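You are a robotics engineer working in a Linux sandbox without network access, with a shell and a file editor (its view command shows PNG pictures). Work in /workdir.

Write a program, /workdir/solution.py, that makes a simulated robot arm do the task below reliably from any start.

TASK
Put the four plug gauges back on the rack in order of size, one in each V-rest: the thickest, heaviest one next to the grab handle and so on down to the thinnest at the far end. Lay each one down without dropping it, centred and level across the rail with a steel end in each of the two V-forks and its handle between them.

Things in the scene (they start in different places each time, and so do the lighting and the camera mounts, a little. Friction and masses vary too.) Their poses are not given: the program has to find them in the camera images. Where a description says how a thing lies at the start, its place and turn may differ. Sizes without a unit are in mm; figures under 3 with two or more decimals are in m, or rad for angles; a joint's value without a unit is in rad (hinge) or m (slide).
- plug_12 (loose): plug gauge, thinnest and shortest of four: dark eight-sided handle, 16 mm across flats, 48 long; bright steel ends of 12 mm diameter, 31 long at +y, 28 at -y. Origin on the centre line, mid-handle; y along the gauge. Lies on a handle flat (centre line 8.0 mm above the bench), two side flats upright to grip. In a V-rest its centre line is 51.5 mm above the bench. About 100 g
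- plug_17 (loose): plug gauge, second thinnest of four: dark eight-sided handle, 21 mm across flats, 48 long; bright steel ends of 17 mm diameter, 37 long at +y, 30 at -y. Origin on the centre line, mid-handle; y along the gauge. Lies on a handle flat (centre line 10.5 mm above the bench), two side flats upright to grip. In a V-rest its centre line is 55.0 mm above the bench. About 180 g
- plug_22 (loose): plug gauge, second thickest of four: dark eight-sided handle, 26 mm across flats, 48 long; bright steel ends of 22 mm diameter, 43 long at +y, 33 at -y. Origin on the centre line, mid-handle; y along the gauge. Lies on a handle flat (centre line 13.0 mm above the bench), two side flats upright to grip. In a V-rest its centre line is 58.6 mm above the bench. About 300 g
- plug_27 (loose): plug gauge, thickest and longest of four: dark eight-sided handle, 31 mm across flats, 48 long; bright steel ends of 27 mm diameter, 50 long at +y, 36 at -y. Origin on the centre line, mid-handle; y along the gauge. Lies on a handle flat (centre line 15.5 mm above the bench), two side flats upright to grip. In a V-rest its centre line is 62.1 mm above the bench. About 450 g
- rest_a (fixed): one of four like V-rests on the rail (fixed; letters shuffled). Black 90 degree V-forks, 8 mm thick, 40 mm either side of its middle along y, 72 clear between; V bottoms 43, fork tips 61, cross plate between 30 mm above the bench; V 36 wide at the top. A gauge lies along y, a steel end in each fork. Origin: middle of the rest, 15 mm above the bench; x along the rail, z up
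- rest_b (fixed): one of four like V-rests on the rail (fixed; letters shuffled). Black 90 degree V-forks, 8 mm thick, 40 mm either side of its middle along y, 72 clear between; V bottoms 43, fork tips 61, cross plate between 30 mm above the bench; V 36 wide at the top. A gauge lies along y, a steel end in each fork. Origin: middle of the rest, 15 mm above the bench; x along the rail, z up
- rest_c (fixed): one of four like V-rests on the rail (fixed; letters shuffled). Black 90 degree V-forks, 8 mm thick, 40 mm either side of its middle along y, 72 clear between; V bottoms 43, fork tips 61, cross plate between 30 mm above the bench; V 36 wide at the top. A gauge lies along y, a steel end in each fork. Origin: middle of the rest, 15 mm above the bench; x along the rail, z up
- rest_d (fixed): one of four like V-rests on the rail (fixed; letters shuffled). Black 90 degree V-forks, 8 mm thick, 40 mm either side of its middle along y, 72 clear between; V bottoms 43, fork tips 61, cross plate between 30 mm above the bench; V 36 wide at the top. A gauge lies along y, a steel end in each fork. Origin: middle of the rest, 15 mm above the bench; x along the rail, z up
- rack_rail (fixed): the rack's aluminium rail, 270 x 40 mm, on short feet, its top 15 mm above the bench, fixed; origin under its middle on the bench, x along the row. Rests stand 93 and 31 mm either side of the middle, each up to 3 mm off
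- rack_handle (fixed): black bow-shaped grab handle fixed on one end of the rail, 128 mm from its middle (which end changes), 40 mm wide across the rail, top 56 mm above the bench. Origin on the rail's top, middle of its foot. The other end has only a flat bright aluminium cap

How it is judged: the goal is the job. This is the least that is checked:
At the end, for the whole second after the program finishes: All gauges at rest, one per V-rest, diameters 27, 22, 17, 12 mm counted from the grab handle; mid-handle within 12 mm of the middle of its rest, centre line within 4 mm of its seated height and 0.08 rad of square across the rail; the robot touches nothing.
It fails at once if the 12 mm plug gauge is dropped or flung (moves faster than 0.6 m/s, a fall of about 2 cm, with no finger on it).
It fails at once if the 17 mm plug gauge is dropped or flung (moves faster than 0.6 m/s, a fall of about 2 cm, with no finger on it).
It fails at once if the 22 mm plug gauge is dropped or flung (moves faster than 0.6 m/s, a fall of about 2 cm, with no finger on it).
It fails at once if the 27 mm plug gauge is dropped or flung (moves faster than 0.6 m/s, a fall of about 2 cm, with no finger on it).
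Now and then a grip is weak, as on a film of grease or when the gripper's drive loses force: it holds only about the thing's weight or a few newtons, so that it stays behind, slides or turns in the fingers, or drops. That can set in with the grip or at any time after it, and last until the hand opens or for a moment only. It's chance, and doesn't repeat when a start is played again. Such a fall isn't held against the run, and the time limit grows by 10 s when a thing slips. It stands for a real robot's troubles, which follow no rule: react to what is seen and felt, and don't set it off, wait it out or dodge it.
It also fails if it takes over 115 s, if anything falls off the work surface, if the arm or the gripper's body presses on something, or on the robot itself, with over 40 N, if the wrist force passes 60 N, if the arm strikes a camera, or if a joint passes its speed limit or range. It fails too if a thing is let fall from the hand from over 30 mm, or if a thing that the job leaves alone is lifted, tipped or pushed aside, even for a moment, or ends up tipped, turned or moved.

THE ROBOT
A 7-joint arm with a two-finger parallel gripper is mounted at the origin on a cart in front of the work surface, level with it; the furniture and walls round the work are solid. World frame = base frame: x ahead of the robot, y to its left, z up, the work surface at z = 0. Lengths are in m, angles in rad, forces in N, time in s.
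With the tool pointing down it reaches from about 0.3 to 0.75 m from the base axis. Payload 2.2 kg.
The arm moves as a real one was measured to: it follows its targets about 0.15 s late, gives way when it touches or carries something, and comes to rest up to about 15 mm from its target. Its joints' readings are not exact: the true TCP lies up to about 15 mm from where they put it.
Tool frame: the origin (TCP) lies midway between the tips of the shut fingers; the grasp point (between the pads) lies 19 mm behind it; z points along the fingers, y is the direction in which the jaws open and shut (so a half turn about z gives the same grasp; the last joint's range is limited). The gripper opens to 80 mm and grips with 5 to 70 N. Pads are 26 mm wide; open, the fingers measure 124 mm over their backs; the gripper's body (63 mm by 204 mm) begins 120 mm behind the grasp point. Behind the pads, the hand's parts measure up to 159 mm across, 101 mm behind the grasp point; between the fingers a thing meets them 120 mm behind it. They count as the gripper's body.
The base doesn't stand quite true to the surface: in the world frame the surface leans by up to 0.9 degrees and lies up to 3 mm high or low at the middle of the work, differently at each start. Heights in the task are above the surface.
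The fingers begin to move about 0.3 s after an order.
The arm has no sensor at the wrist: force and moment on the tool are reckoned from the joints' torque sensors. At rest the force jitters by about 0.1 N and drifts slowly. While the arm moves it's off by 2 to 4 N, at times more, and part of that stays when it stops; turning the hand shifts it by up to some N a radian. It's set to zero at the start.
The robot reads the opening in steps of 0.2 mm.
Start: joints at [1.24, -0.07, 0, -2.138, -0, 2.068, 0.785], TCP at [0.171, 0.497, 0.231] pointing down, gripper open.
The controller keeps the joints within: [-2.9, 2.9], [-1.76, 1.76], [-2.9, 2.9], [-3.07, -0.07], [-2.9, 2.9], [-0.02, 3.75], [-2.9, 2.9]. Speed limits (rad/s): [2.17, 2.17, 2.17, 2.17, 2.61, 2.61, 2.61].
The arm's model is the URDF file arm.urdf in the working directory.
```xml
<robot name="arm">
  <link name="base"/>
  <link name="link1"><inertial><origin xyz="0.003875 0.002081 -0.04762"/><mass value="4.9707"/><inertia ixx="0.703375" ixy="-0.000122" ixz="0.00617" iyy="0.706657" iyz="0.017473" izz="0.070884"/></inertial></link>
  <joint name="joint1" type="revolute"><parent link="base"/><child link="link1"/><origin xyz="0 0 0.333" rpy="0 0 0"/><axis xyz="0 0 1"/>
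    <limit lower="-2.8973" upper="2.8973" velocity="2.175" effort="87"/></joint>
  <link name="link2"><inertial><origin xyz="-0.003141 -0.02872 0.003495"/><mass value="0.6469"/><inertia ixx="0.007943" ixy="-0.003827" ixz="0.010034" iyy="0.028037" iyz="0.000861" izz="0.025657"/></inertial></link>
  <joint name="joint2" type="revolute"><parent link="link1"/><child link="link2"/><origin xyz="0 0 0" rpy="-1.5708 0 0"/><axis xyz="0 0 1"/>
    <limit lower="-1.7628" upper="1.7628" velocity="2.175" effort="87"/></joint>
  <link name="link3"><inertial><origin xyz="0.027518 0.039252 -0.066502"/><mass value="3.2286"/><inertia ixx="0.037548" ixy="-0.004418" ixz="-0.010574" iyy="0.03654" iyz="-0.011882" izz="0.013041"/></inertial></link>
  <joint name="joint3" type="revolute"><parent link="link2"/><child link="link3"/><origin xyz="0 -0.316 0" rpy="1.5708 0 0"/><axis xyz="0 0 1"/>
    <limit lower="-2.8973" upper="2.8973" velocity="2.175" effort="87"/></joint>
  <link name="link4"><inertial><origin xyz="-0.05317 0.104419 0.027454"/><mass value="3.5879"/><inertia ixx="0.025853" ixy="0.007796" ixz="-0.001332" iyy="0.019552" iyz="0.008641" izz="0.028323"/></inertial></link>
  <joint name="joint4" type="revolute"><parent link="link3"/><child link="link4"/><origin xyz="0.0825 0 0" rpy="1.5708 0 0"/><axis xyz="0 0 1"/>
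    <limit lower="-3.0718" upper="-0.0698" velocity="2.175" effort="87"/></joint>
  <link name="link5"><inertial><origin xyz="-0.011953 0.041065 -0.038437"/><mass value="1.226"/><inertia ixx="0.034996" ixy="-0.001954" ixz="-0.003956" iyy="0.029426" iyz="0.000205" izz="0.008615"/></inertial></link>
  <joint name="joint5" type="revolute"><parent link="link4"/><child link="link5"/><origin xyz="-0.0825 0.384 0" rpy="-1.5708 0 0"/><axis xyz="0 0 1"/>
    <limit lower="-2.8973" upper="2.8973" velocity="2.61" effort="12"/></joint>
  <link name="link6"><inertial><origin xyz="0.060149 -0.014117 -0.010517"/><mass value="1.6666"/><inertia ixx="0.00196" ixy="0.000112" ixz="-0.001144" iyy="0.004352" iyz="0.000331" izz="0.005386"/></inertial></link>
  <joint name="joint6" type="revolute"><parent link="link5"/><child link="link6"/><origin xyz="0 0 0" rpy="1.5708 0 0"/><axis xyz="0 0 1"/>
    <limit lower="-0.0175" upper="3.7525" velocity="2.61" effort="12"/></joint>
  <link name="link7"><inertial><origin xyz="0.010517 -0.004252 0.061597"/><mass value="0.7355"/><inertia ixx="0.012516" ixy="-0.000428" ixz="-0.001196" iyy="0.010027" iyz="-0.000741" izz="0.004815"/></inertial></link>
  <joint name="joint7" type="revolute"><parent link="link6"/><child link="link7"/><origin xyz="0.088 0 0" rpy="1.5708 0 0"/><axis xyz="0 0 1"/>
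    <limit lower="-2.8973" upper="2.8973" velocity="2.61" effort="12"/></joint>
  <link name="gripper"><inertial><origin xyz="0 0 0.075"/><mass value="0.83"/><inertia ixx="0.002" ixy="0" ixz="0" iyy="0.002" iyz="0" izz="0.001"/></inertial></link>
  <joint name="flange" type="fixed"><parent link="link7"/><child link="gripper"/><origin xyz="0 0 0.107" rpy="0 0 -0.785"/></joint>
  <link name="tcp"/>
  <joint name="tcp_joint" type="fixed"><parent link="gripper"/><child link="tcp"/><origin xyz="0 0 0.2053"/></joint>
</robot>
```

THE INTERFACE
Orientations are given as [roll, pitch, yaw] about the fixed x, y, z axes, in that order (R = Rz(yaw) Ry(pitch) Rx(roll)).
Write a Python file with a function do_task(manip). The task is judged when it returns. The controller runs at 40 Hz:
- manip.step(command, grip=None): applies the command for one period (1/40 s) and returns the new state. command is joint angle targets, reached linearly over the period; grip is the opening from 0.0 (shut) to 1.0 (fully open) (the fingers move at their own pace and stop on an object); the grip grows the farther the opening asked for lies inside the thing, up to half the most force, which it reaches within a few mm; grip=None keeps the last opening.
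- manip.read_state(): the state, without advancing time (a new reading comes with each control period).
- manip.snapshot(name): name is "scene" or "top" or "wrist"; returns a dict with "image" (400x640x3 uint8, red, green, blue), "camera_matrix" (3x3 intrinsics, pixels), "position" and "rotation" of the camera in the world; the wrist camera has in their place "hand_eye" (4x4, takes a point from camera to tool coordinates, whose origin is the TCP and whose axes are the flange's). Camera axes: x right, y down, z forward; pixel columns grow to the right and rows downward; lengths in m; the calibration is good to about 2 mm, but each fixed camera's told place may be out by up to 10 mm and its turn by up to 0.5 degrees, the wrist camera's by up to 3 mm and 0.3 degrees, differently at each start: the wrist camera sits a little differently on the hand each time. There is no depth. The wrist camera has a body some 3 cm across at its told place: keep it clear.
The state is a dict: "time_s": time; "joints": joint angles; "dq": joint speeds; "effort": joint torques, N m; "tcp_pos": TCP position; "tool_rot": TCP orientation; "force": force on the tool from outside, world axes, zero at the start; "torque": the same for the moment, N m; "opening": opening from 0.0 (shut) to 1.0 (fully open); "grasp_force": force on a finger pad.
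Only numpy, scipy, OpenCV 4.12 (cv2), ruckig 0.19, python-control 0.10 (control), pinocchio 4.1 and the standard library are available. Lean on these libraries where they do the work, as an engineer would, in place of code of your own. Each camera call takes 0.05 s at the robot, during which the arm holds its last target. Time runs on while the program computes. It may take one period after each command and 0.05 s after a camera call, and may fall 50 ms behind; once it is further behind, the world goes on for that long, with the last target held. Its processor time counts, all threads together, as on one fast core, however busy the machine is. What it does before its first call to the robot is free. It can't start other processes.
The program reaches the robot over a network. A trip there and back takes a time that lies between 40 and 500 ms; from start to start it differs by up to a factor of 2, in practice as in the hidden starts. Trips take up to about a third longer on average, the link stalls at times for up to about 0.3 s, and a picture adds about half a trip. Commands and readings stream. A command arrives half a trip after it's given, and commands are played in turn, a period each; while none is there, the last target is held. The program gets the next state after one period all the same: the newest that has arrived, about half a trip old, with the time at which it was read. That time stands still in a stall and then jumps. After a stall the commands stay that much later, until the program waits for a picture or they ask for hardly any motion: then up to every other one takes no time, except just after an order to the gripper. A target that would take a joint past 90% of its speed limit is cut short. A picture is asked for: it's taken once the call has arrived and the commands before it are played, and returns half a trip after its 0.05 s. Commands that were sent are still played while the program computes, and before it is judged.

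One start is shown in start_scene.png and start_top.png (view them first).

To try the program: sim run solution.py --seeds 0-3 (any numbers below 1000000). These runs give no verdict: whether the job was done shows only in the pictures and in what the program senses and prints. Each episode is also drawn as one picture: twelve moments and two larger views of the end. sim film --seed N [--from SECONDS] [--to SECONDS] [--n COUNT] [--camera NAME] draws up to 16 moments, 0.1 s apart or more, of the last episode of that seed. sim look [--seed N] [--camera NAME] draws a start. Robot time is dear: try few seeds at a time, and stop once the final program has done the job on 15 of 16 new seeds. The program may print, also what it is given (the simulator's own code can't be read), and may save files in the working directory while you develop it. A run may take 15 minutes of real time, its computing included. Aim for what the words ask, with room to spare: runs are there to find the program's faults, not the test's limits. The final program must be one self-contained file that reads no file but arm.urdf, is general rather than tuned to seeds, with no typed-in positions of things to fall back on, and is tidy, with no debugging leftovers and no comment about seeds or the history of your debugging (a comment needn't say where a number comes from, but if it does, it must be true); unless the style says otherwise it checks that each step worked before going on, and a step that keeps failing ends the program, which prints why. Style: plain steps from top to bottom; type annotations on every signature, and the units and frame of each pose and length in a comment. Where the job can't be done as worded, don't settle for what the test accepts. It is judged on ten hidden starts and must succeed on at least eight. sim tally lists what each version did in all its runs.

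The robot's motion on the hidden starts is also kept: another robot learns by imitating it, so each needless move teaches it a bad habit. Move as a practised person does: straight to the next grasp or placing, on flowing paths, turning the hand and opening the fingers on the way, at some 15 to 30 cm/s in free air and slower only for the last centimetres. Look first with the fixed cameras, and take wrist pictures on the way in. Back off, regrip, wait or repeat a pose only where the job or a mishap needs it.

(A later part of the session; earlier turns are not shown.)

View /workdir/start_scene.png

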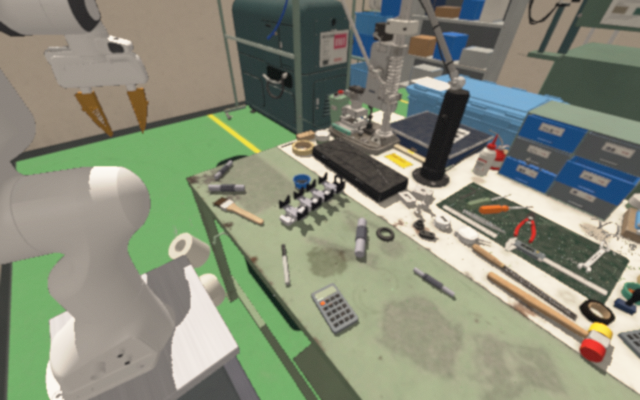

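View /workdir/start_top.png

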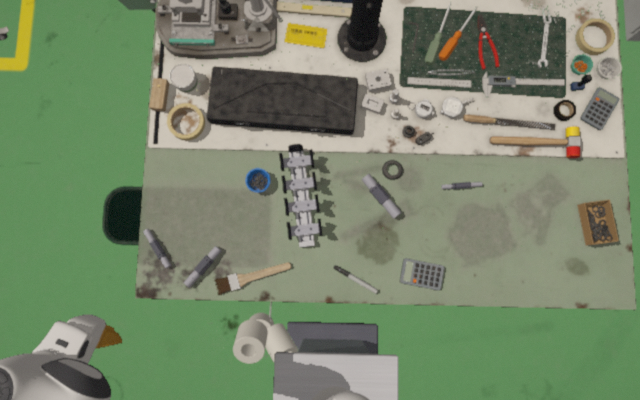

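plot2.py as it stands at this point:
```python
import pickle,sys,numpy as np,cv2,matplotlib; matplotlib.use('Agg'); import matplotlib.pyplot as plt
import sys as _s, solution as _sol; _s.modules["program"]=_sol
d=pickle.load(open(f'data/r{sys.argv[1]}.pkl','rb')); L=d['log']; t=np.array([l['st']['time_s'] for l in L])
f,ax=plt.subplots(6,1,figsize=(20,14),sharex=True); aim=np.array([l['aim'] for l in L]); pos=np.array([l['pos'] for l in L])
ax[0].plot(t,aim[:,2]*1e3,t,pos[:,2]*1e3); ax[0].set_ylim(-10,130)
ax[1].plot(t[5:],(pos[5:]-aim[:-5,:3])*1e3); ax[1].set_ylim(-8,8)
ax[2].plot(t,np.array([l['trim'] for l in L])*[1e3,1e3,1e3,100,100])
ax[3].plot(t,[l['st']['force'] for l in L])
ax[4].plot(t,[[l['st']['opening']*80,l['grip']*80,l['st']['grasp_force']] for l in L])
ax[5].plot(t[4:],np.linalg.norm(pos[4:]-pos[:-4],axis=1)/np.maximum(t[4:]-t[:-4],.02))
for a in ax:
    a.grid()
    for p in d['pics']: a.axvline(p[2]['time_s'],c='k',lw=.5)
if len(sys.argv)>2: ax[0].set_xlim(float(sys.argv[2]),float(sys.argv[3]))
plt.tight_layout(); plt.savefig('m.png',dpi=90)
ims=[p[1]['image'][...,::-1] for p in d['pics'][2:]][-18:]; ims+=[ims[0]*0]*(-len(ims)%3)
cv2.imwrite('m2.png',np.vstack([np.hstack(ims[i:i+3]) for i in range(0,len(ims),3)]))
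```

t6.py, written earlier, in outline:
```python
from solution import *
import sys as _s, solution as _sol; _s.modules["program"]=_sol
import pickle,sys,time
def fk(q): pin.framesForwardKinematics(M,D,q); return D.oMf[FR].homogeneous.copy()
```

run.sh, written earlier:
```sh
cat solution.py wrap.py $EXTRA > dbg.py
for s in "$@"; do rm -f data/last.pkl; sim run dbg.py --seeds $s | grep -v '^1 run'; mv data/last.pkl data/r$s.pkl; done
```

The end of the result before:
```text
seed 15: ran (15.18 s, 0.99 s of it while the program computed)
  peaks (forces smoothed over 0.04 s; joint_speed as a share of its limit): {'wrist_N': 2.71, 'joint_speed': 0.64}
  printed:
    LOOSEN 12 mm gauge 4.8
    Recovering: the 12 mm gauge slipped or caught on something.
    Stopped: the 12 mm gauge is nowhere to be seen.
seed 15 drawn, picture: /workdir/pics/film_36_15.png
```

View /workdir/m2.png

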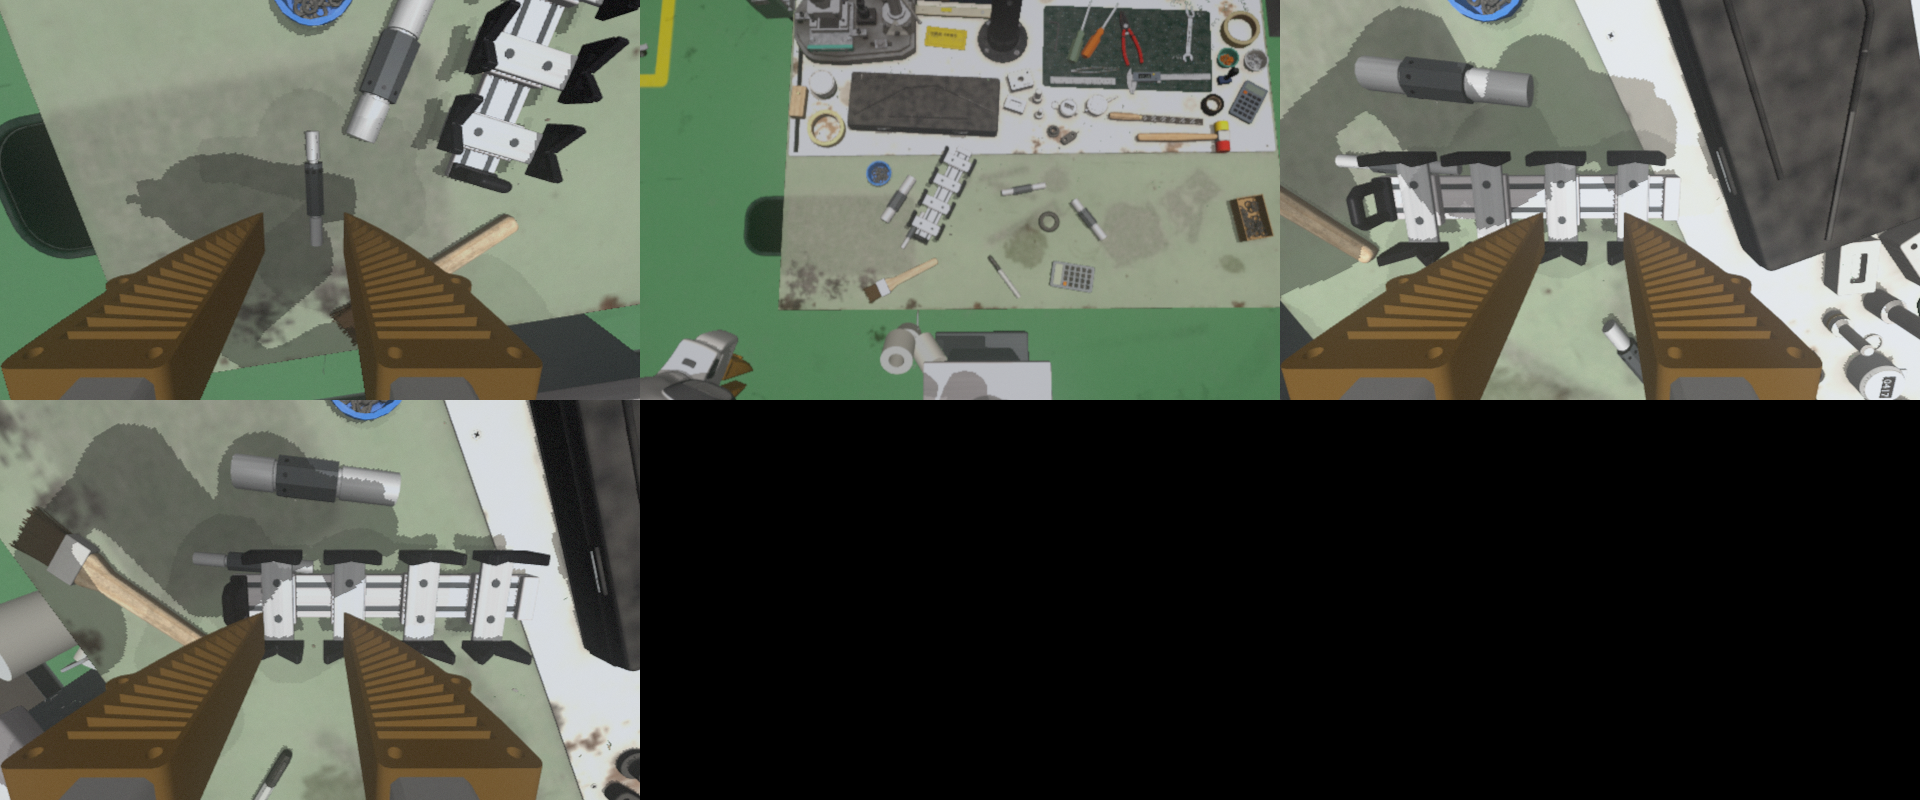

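```bash
cd /workdir; EXTRA=extra2.py bash run.sh 13; python plot2.py 13
```

View /workdir/m2.png

```text
seed 13: ran (61.18 s, 2.66 s of it while the program computed)
  peaks (forces smoothed over 0.04 s; joint_speed as a share of its limit): {'wrist_N': 9.73, 'joint_speed': 0.53}
  printed:
    LOOSEN 27 mm gauge 5.1
    Recovering: the 27 mm gauge slipped or caught on something.
      27 mm gauge sup 0.47 slide [ 0.3 -0.9 -1.2] turn -0.02 seated at [-0.2  2.4  2.4]
    LOOSEN 17 mm gauge 24.2
      17 mm gauge sup 0.26 slide [-0.6 -0.1 -1.4] turn -0.55 seated at [  90.9 -340.   -45.9]
    Recovering: the 17 mm gauge has slipped in the fingers.
      17 mm gauge sup 0.60 slide [0.1 0.4 0.8] turn 0.00 seated at [0.7 1.1 1.9]
    LOOSEN 12 mm gauge 42.5
      12 mm gauge sup 0.11 slide [ 1.3 -2.5 -0. ] turn -0.00 seated at [   9.3 -277.   -43.9]
    Recovering: the 12 mm gauge has slipped in the fingers.
      12 mm gauge sup 0.60 slide [0.  0.2 1.2] turn 0.25 seated at [-0.6  0.9  1.9]
    LOOSEN 22 mm gauge 55.1
      22 mm gauge sup 0.30 slide [ 3.3 -8.1 -0.3] turn 0.24 seated at [-124.7  274.8  -40.3]
    Recovering: the 22 mm gauge has slipped in the fingers.
    The 22 mm gauge is in its rest, 8 mm from the middle.
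    The 17 mm gauge is in its rest, 1 mm from the middle.
    The 12 mm gauge is in its rest, 2 mm from the middle.
    Recovering: the 27 mm gauge is not seen in its rest.
    The 27 mm gauge is in its rest, 3 mm from the middle.
    The 22 mm gauge is in its rest, 8 mm from the middle.
    The 17 mm gauge is in its rest, 2 mm from the middle.
    The 12 mm gauge is in its rest, 3 mm from the middle.
seed 13 drawn, picture: /workdir/pics/film_37_13.png
```

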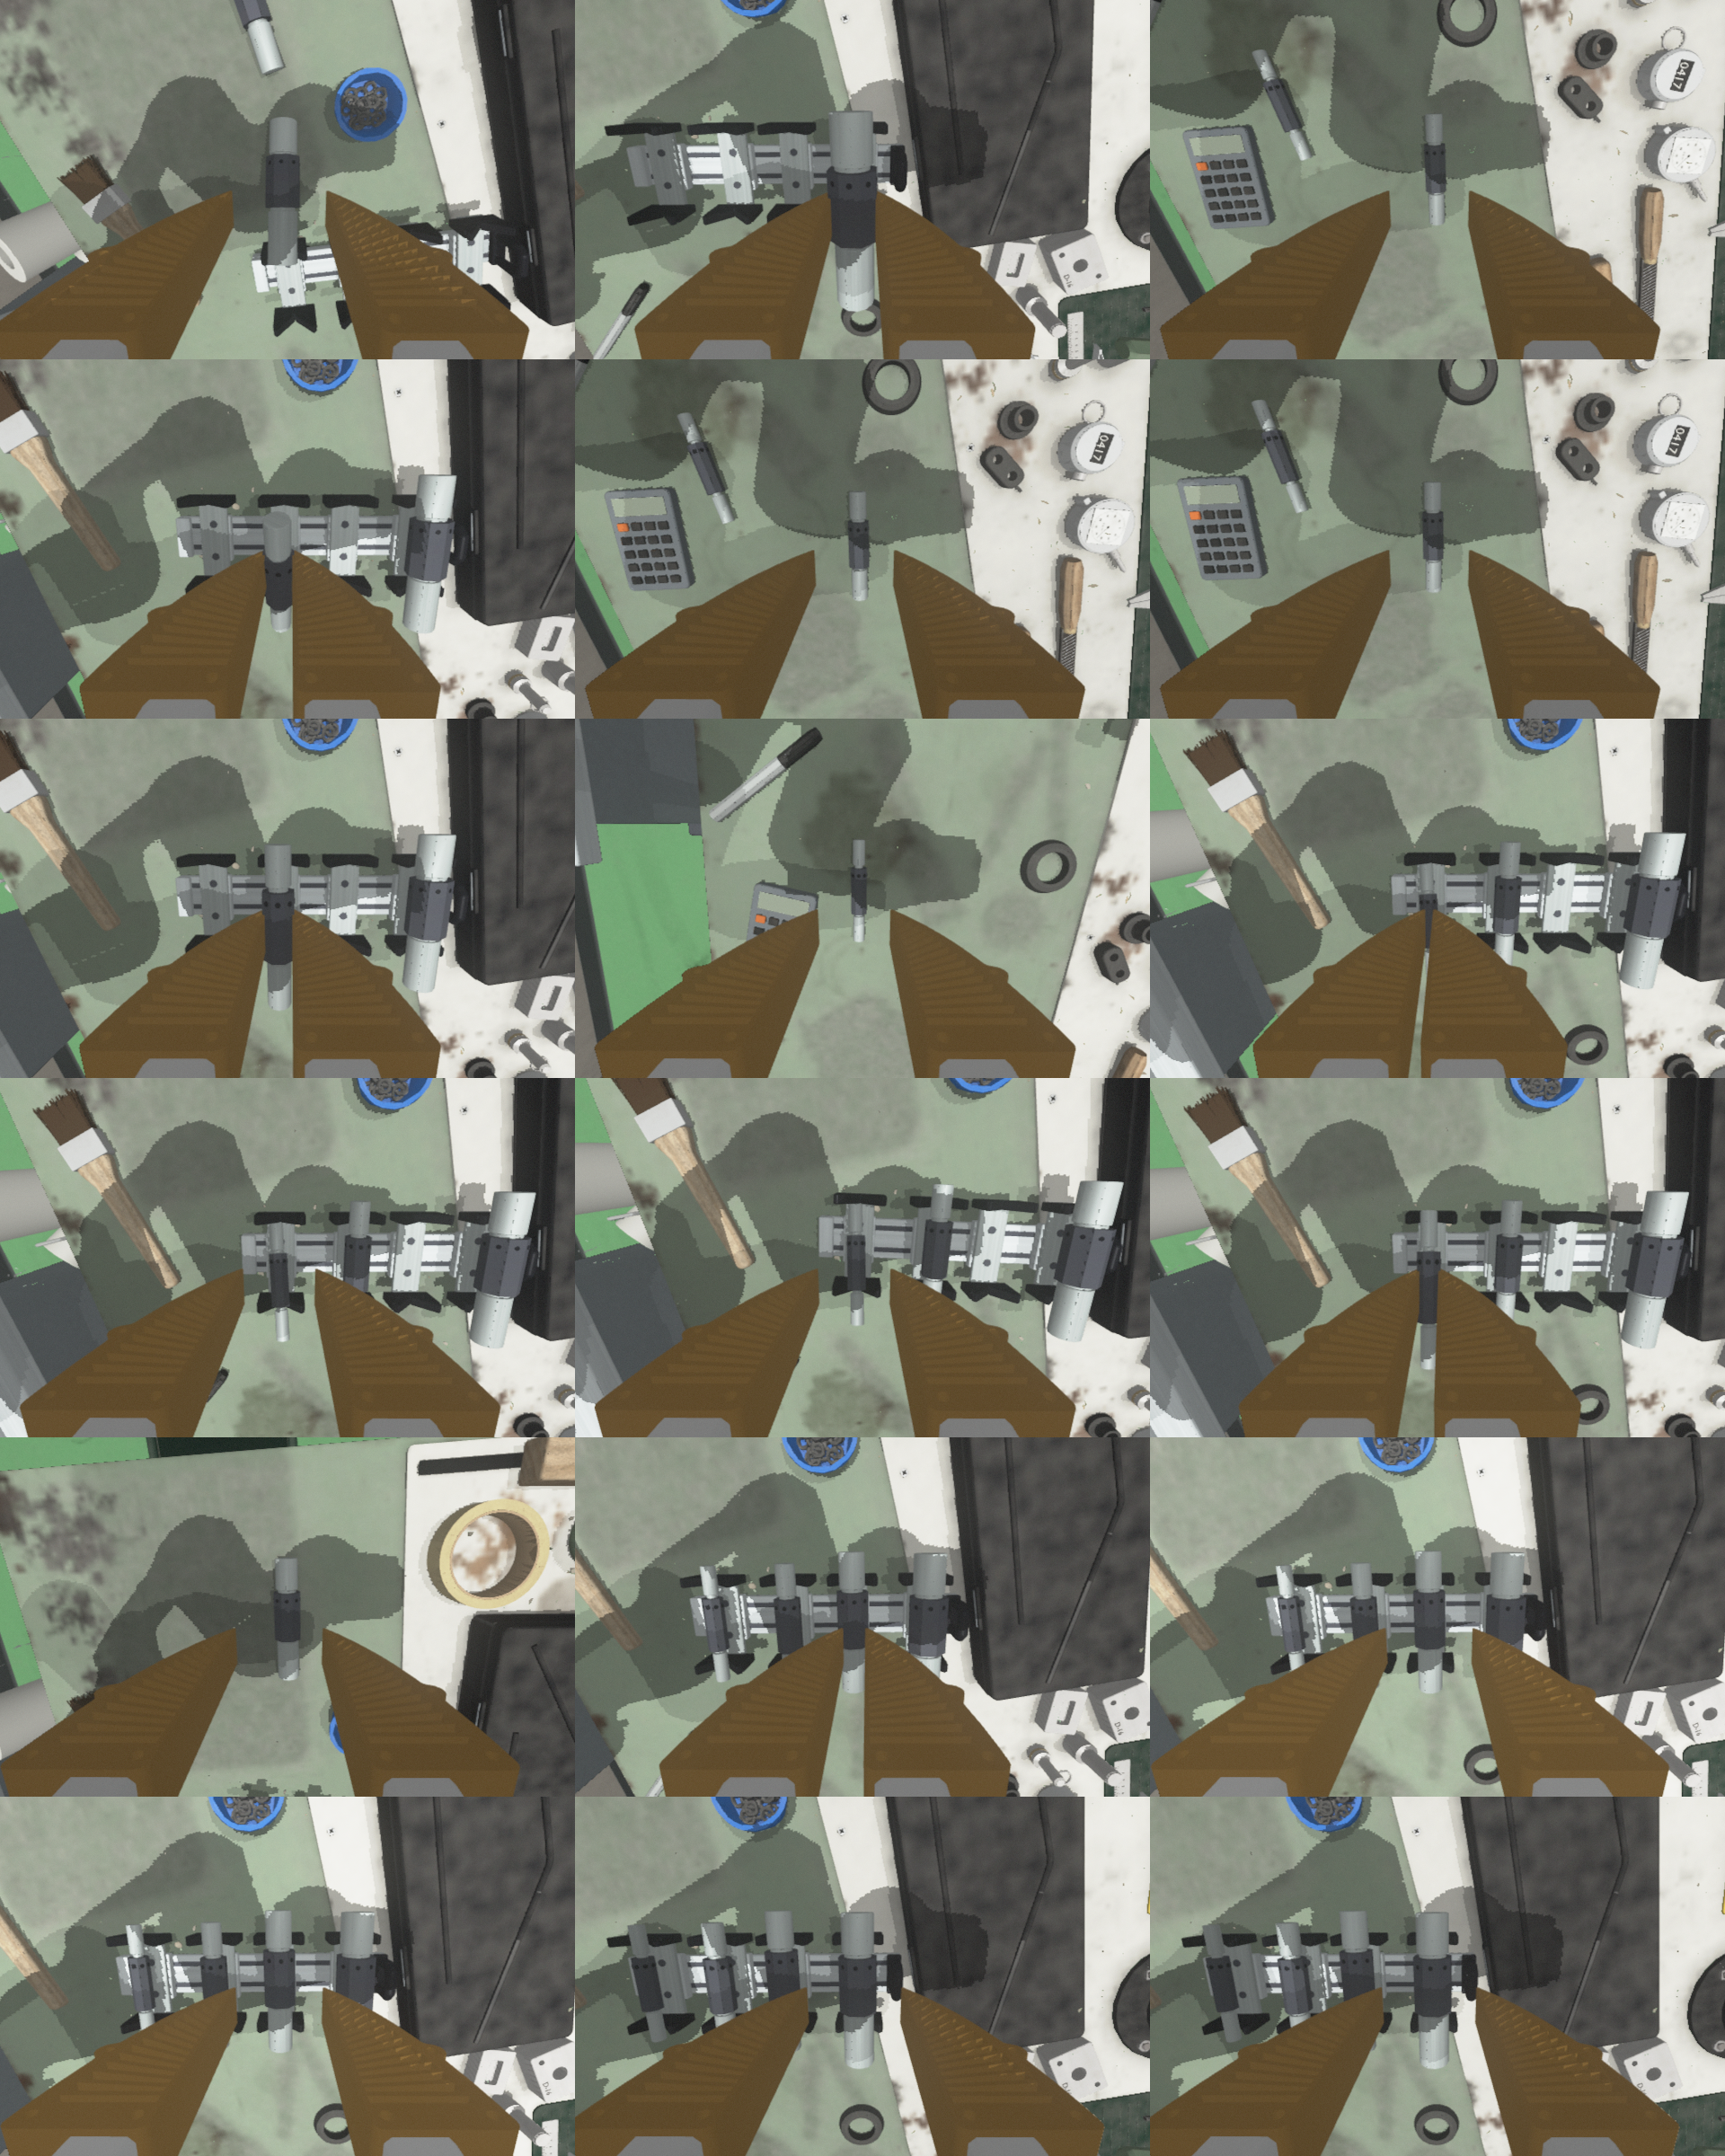

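```bash
cd /workdir; cat > t10.py <<'E'
from t6 import *
for k in sys.argv[1:]:
    d,V=views(k); C=d['calls']
    for n,(name,i,a,r) in enumerate(C):
        if name=='measure_rests' and n+1<len(C) and C[n+1][1]==i:
            v=V(i)
            for j,g in enumerate(GAUGES):
                p,s=C[n+1+j][3]; E=np.linalg.inv(r[1][j])@p
                out=[]
                for f in (0,np.pi):
                    P=nudged(r[1][j],(0,0,0,0,0,f)); sh=gauge_shape(g,P); st=slide(v,sh,[np.zeros(6)],12)[0]; c,su=fit(v,sh,(.003,.01,.002,.02,.02,.03),st); out.append((su+.5*shoulder_contrast(v,g,nudged(P,c)),su,c))
                b=max(out,key=itemgetter(0))
                print(k,i,g,round(s,2),E[:3,3]*1e3,round(E[0,1],3),'| tight',round(b[1],2),b[2]*1e3)
E
python t10.py 8 9 10 11 12 13
```

```text
8 10 27 mm gauge 0.67 [-1.4 -3.1  0.6] -0.012 | tight 0.65 [-1.2 -3.1  0.4 -6.   3.3 12.8]
8 10 22 mm gauge 0.56 [ 0.3 -1.9  1.6] -0.012 | tight 0.61 [ 0.6 -1.8  1.1 -6.6  1.6  9.7]
8 10 17 mm gauge 0.65 [ 1.1 -3.1 -1.6] -0.008 | tight 0.73 [ 0.6 -3.1 -0.1 -2.5 -1.9  6.7]
8 10 12 mm gauge 0.7 [-0.1 -0.2 -0.4] 0.001 | tight 0.69 [-0.1 -0.2 -0.2  2.3 -3.6 -0.9]
9 10 27 mm gauge 0.7 [-0.4 -4.4  0.3] -0.013 | tight 0.72 [-0.4 -4.3  0.3 -3.5  3.5 10.2]
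9 10 22 mm gauge 0.72 [ 1.4 -1.9  0.4] -0.01 | tight 0.72 [ 1.6 -1.9  0.2 -4.7  1.8  9.6]
9 10 17 mm gauge 0.71 [ 1.2 -3.3 -1. ] -0.007 | tight 0.74 [ 1.  -3.3 -0.4  1.3 -0.   7.1]
9 10 12 mm gauge 0.62 [ 0.2 -2.4 -2. ] 0.001 | tight 0.61 [ 0.2 -2.5 -1.1 -0.5 -3.4 -0.1]
10 12 27 mm gauge 0.57 [0.4 1.7 0.4] -0.012 | tight 0.53 [ -0.3  -1.8   0.6  -5.1   1.3 -10.7]
10 12 22 mm gauge 0.65 [-0.1  2.8  1.6] -0.003 | tight 0.69 [ 0.1 -2.8  1.1 -6.   1.1 -1.2]
10 12 17 mm gauge 0.72 [-0.5  2.4  0.4] 0.009 | tight 0.76 [ 0.6 -2.3  0.2 -4.5 -0.8  7.7]
10 12 12 mm gauge 0.71 [-1.3  2.9  1.4] 0.012 | tight 0.69 [ 1.5 -2.7  0.9 -1.7  1.2 11.2]
11 10 27 mm gauge 0.47 [ 1.7 -0.9 -0.8] -0.013 | tight 0.54 [ 1.5 -0.9 -0.2 -4.6 -1.3 11.2]
11 10 22 mm gauge 0.64 [ 0.4 -2.2  1.1] 0.002 | tight 0.65 [-0.3  2.2  0.7 -1.9 -3.   1.9]
11 10 17 mm gauge 0.65 [-0.3 -2.8  0.9] 0.009 | tight 0.72 [-0.4 -2.7  0.3 -1.4 -0.5 -7.9]
11 10 12 mm gauge 0.49 [-1.8 -1.1  0.3] 0.013 | tight 0.5 [ -1.8  -1.    0.5  -3.1  -0.  -10.6]
12 17 27 mm gauge 0.58 [ 0.9  2.2 -0.5] 0.0 | tight 0.57 [ 0.9  2.2 -0.4  1.  -0.3 -0.8]
12 17 22 mm gauge 0.68 [-0.1 -3.4  0. ] -0.004 | tight 0.72 [-0.1 -3.4  0.   0.1 -2.6  3.1]
12 17 17 mm gauge 0.65 [-0.6  0.8  0.2] -0.005 | tight 0.62 [-0.6  0.8  0.1  2.5  1.3  3.5]
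12 17 12 mm gauge 0.61 [-2.4  1.5 -0.2] 0.006 | tight 0.61 [-2.3  1.5  0.  -0.8 -0.4 -5.5]
13 20 27 mm gauge 0.27 [ 2.6  2.  -5.7] -0.009 | tight 0.27 [-1.7 -1.9  0.1  1.   1.7  9.9]
13 20 22 mm gauge 0.75 [0.1 7.6 2. ] 0.002 | tight 0.73 [-0.1 -7.4  1.7 -7.1 -5.5  2.1]
13 20 17 mm gauge 0.65 [-0.8  1.  -1.1] 0.005 | tight 0.57 [ 0.5 -1.  -0.1 -0.9 -0.7  3.5]
13 20 12 mm gauge 0.65 [-1.5  1.4  1.1] 0.008 | tight 0.66 [ 1.6 -1.3  0.7 -2.   2.2  7.8]
13 22 27 mm gauge 0.61 [-0.1  2.8  1.9] 0.003 | tight 0.61 [ 0.2 -2.3  1.  -7.4  0.7  3.7]
13 22 22 mm gauge 0.54 [-3.3  7.6 -6.4] 0.007 | tight 0.56 [ 0.8 -7.8  0.4 -2.2 -0.3 10.5]
13 22 17 mm gauge 0.63 [-1.7  0.8  0.5] 0.013 | tight 0.58 [ 1.7 -0.7  0.2 -0.7  1.8  4. ]
13 22 12 mm gauge 0.72 [-2.5  1.   0.1] 0.012 | tight 0.75 [ 2.2 -1.1  0.5 -4.5  4.6  9.2]
```

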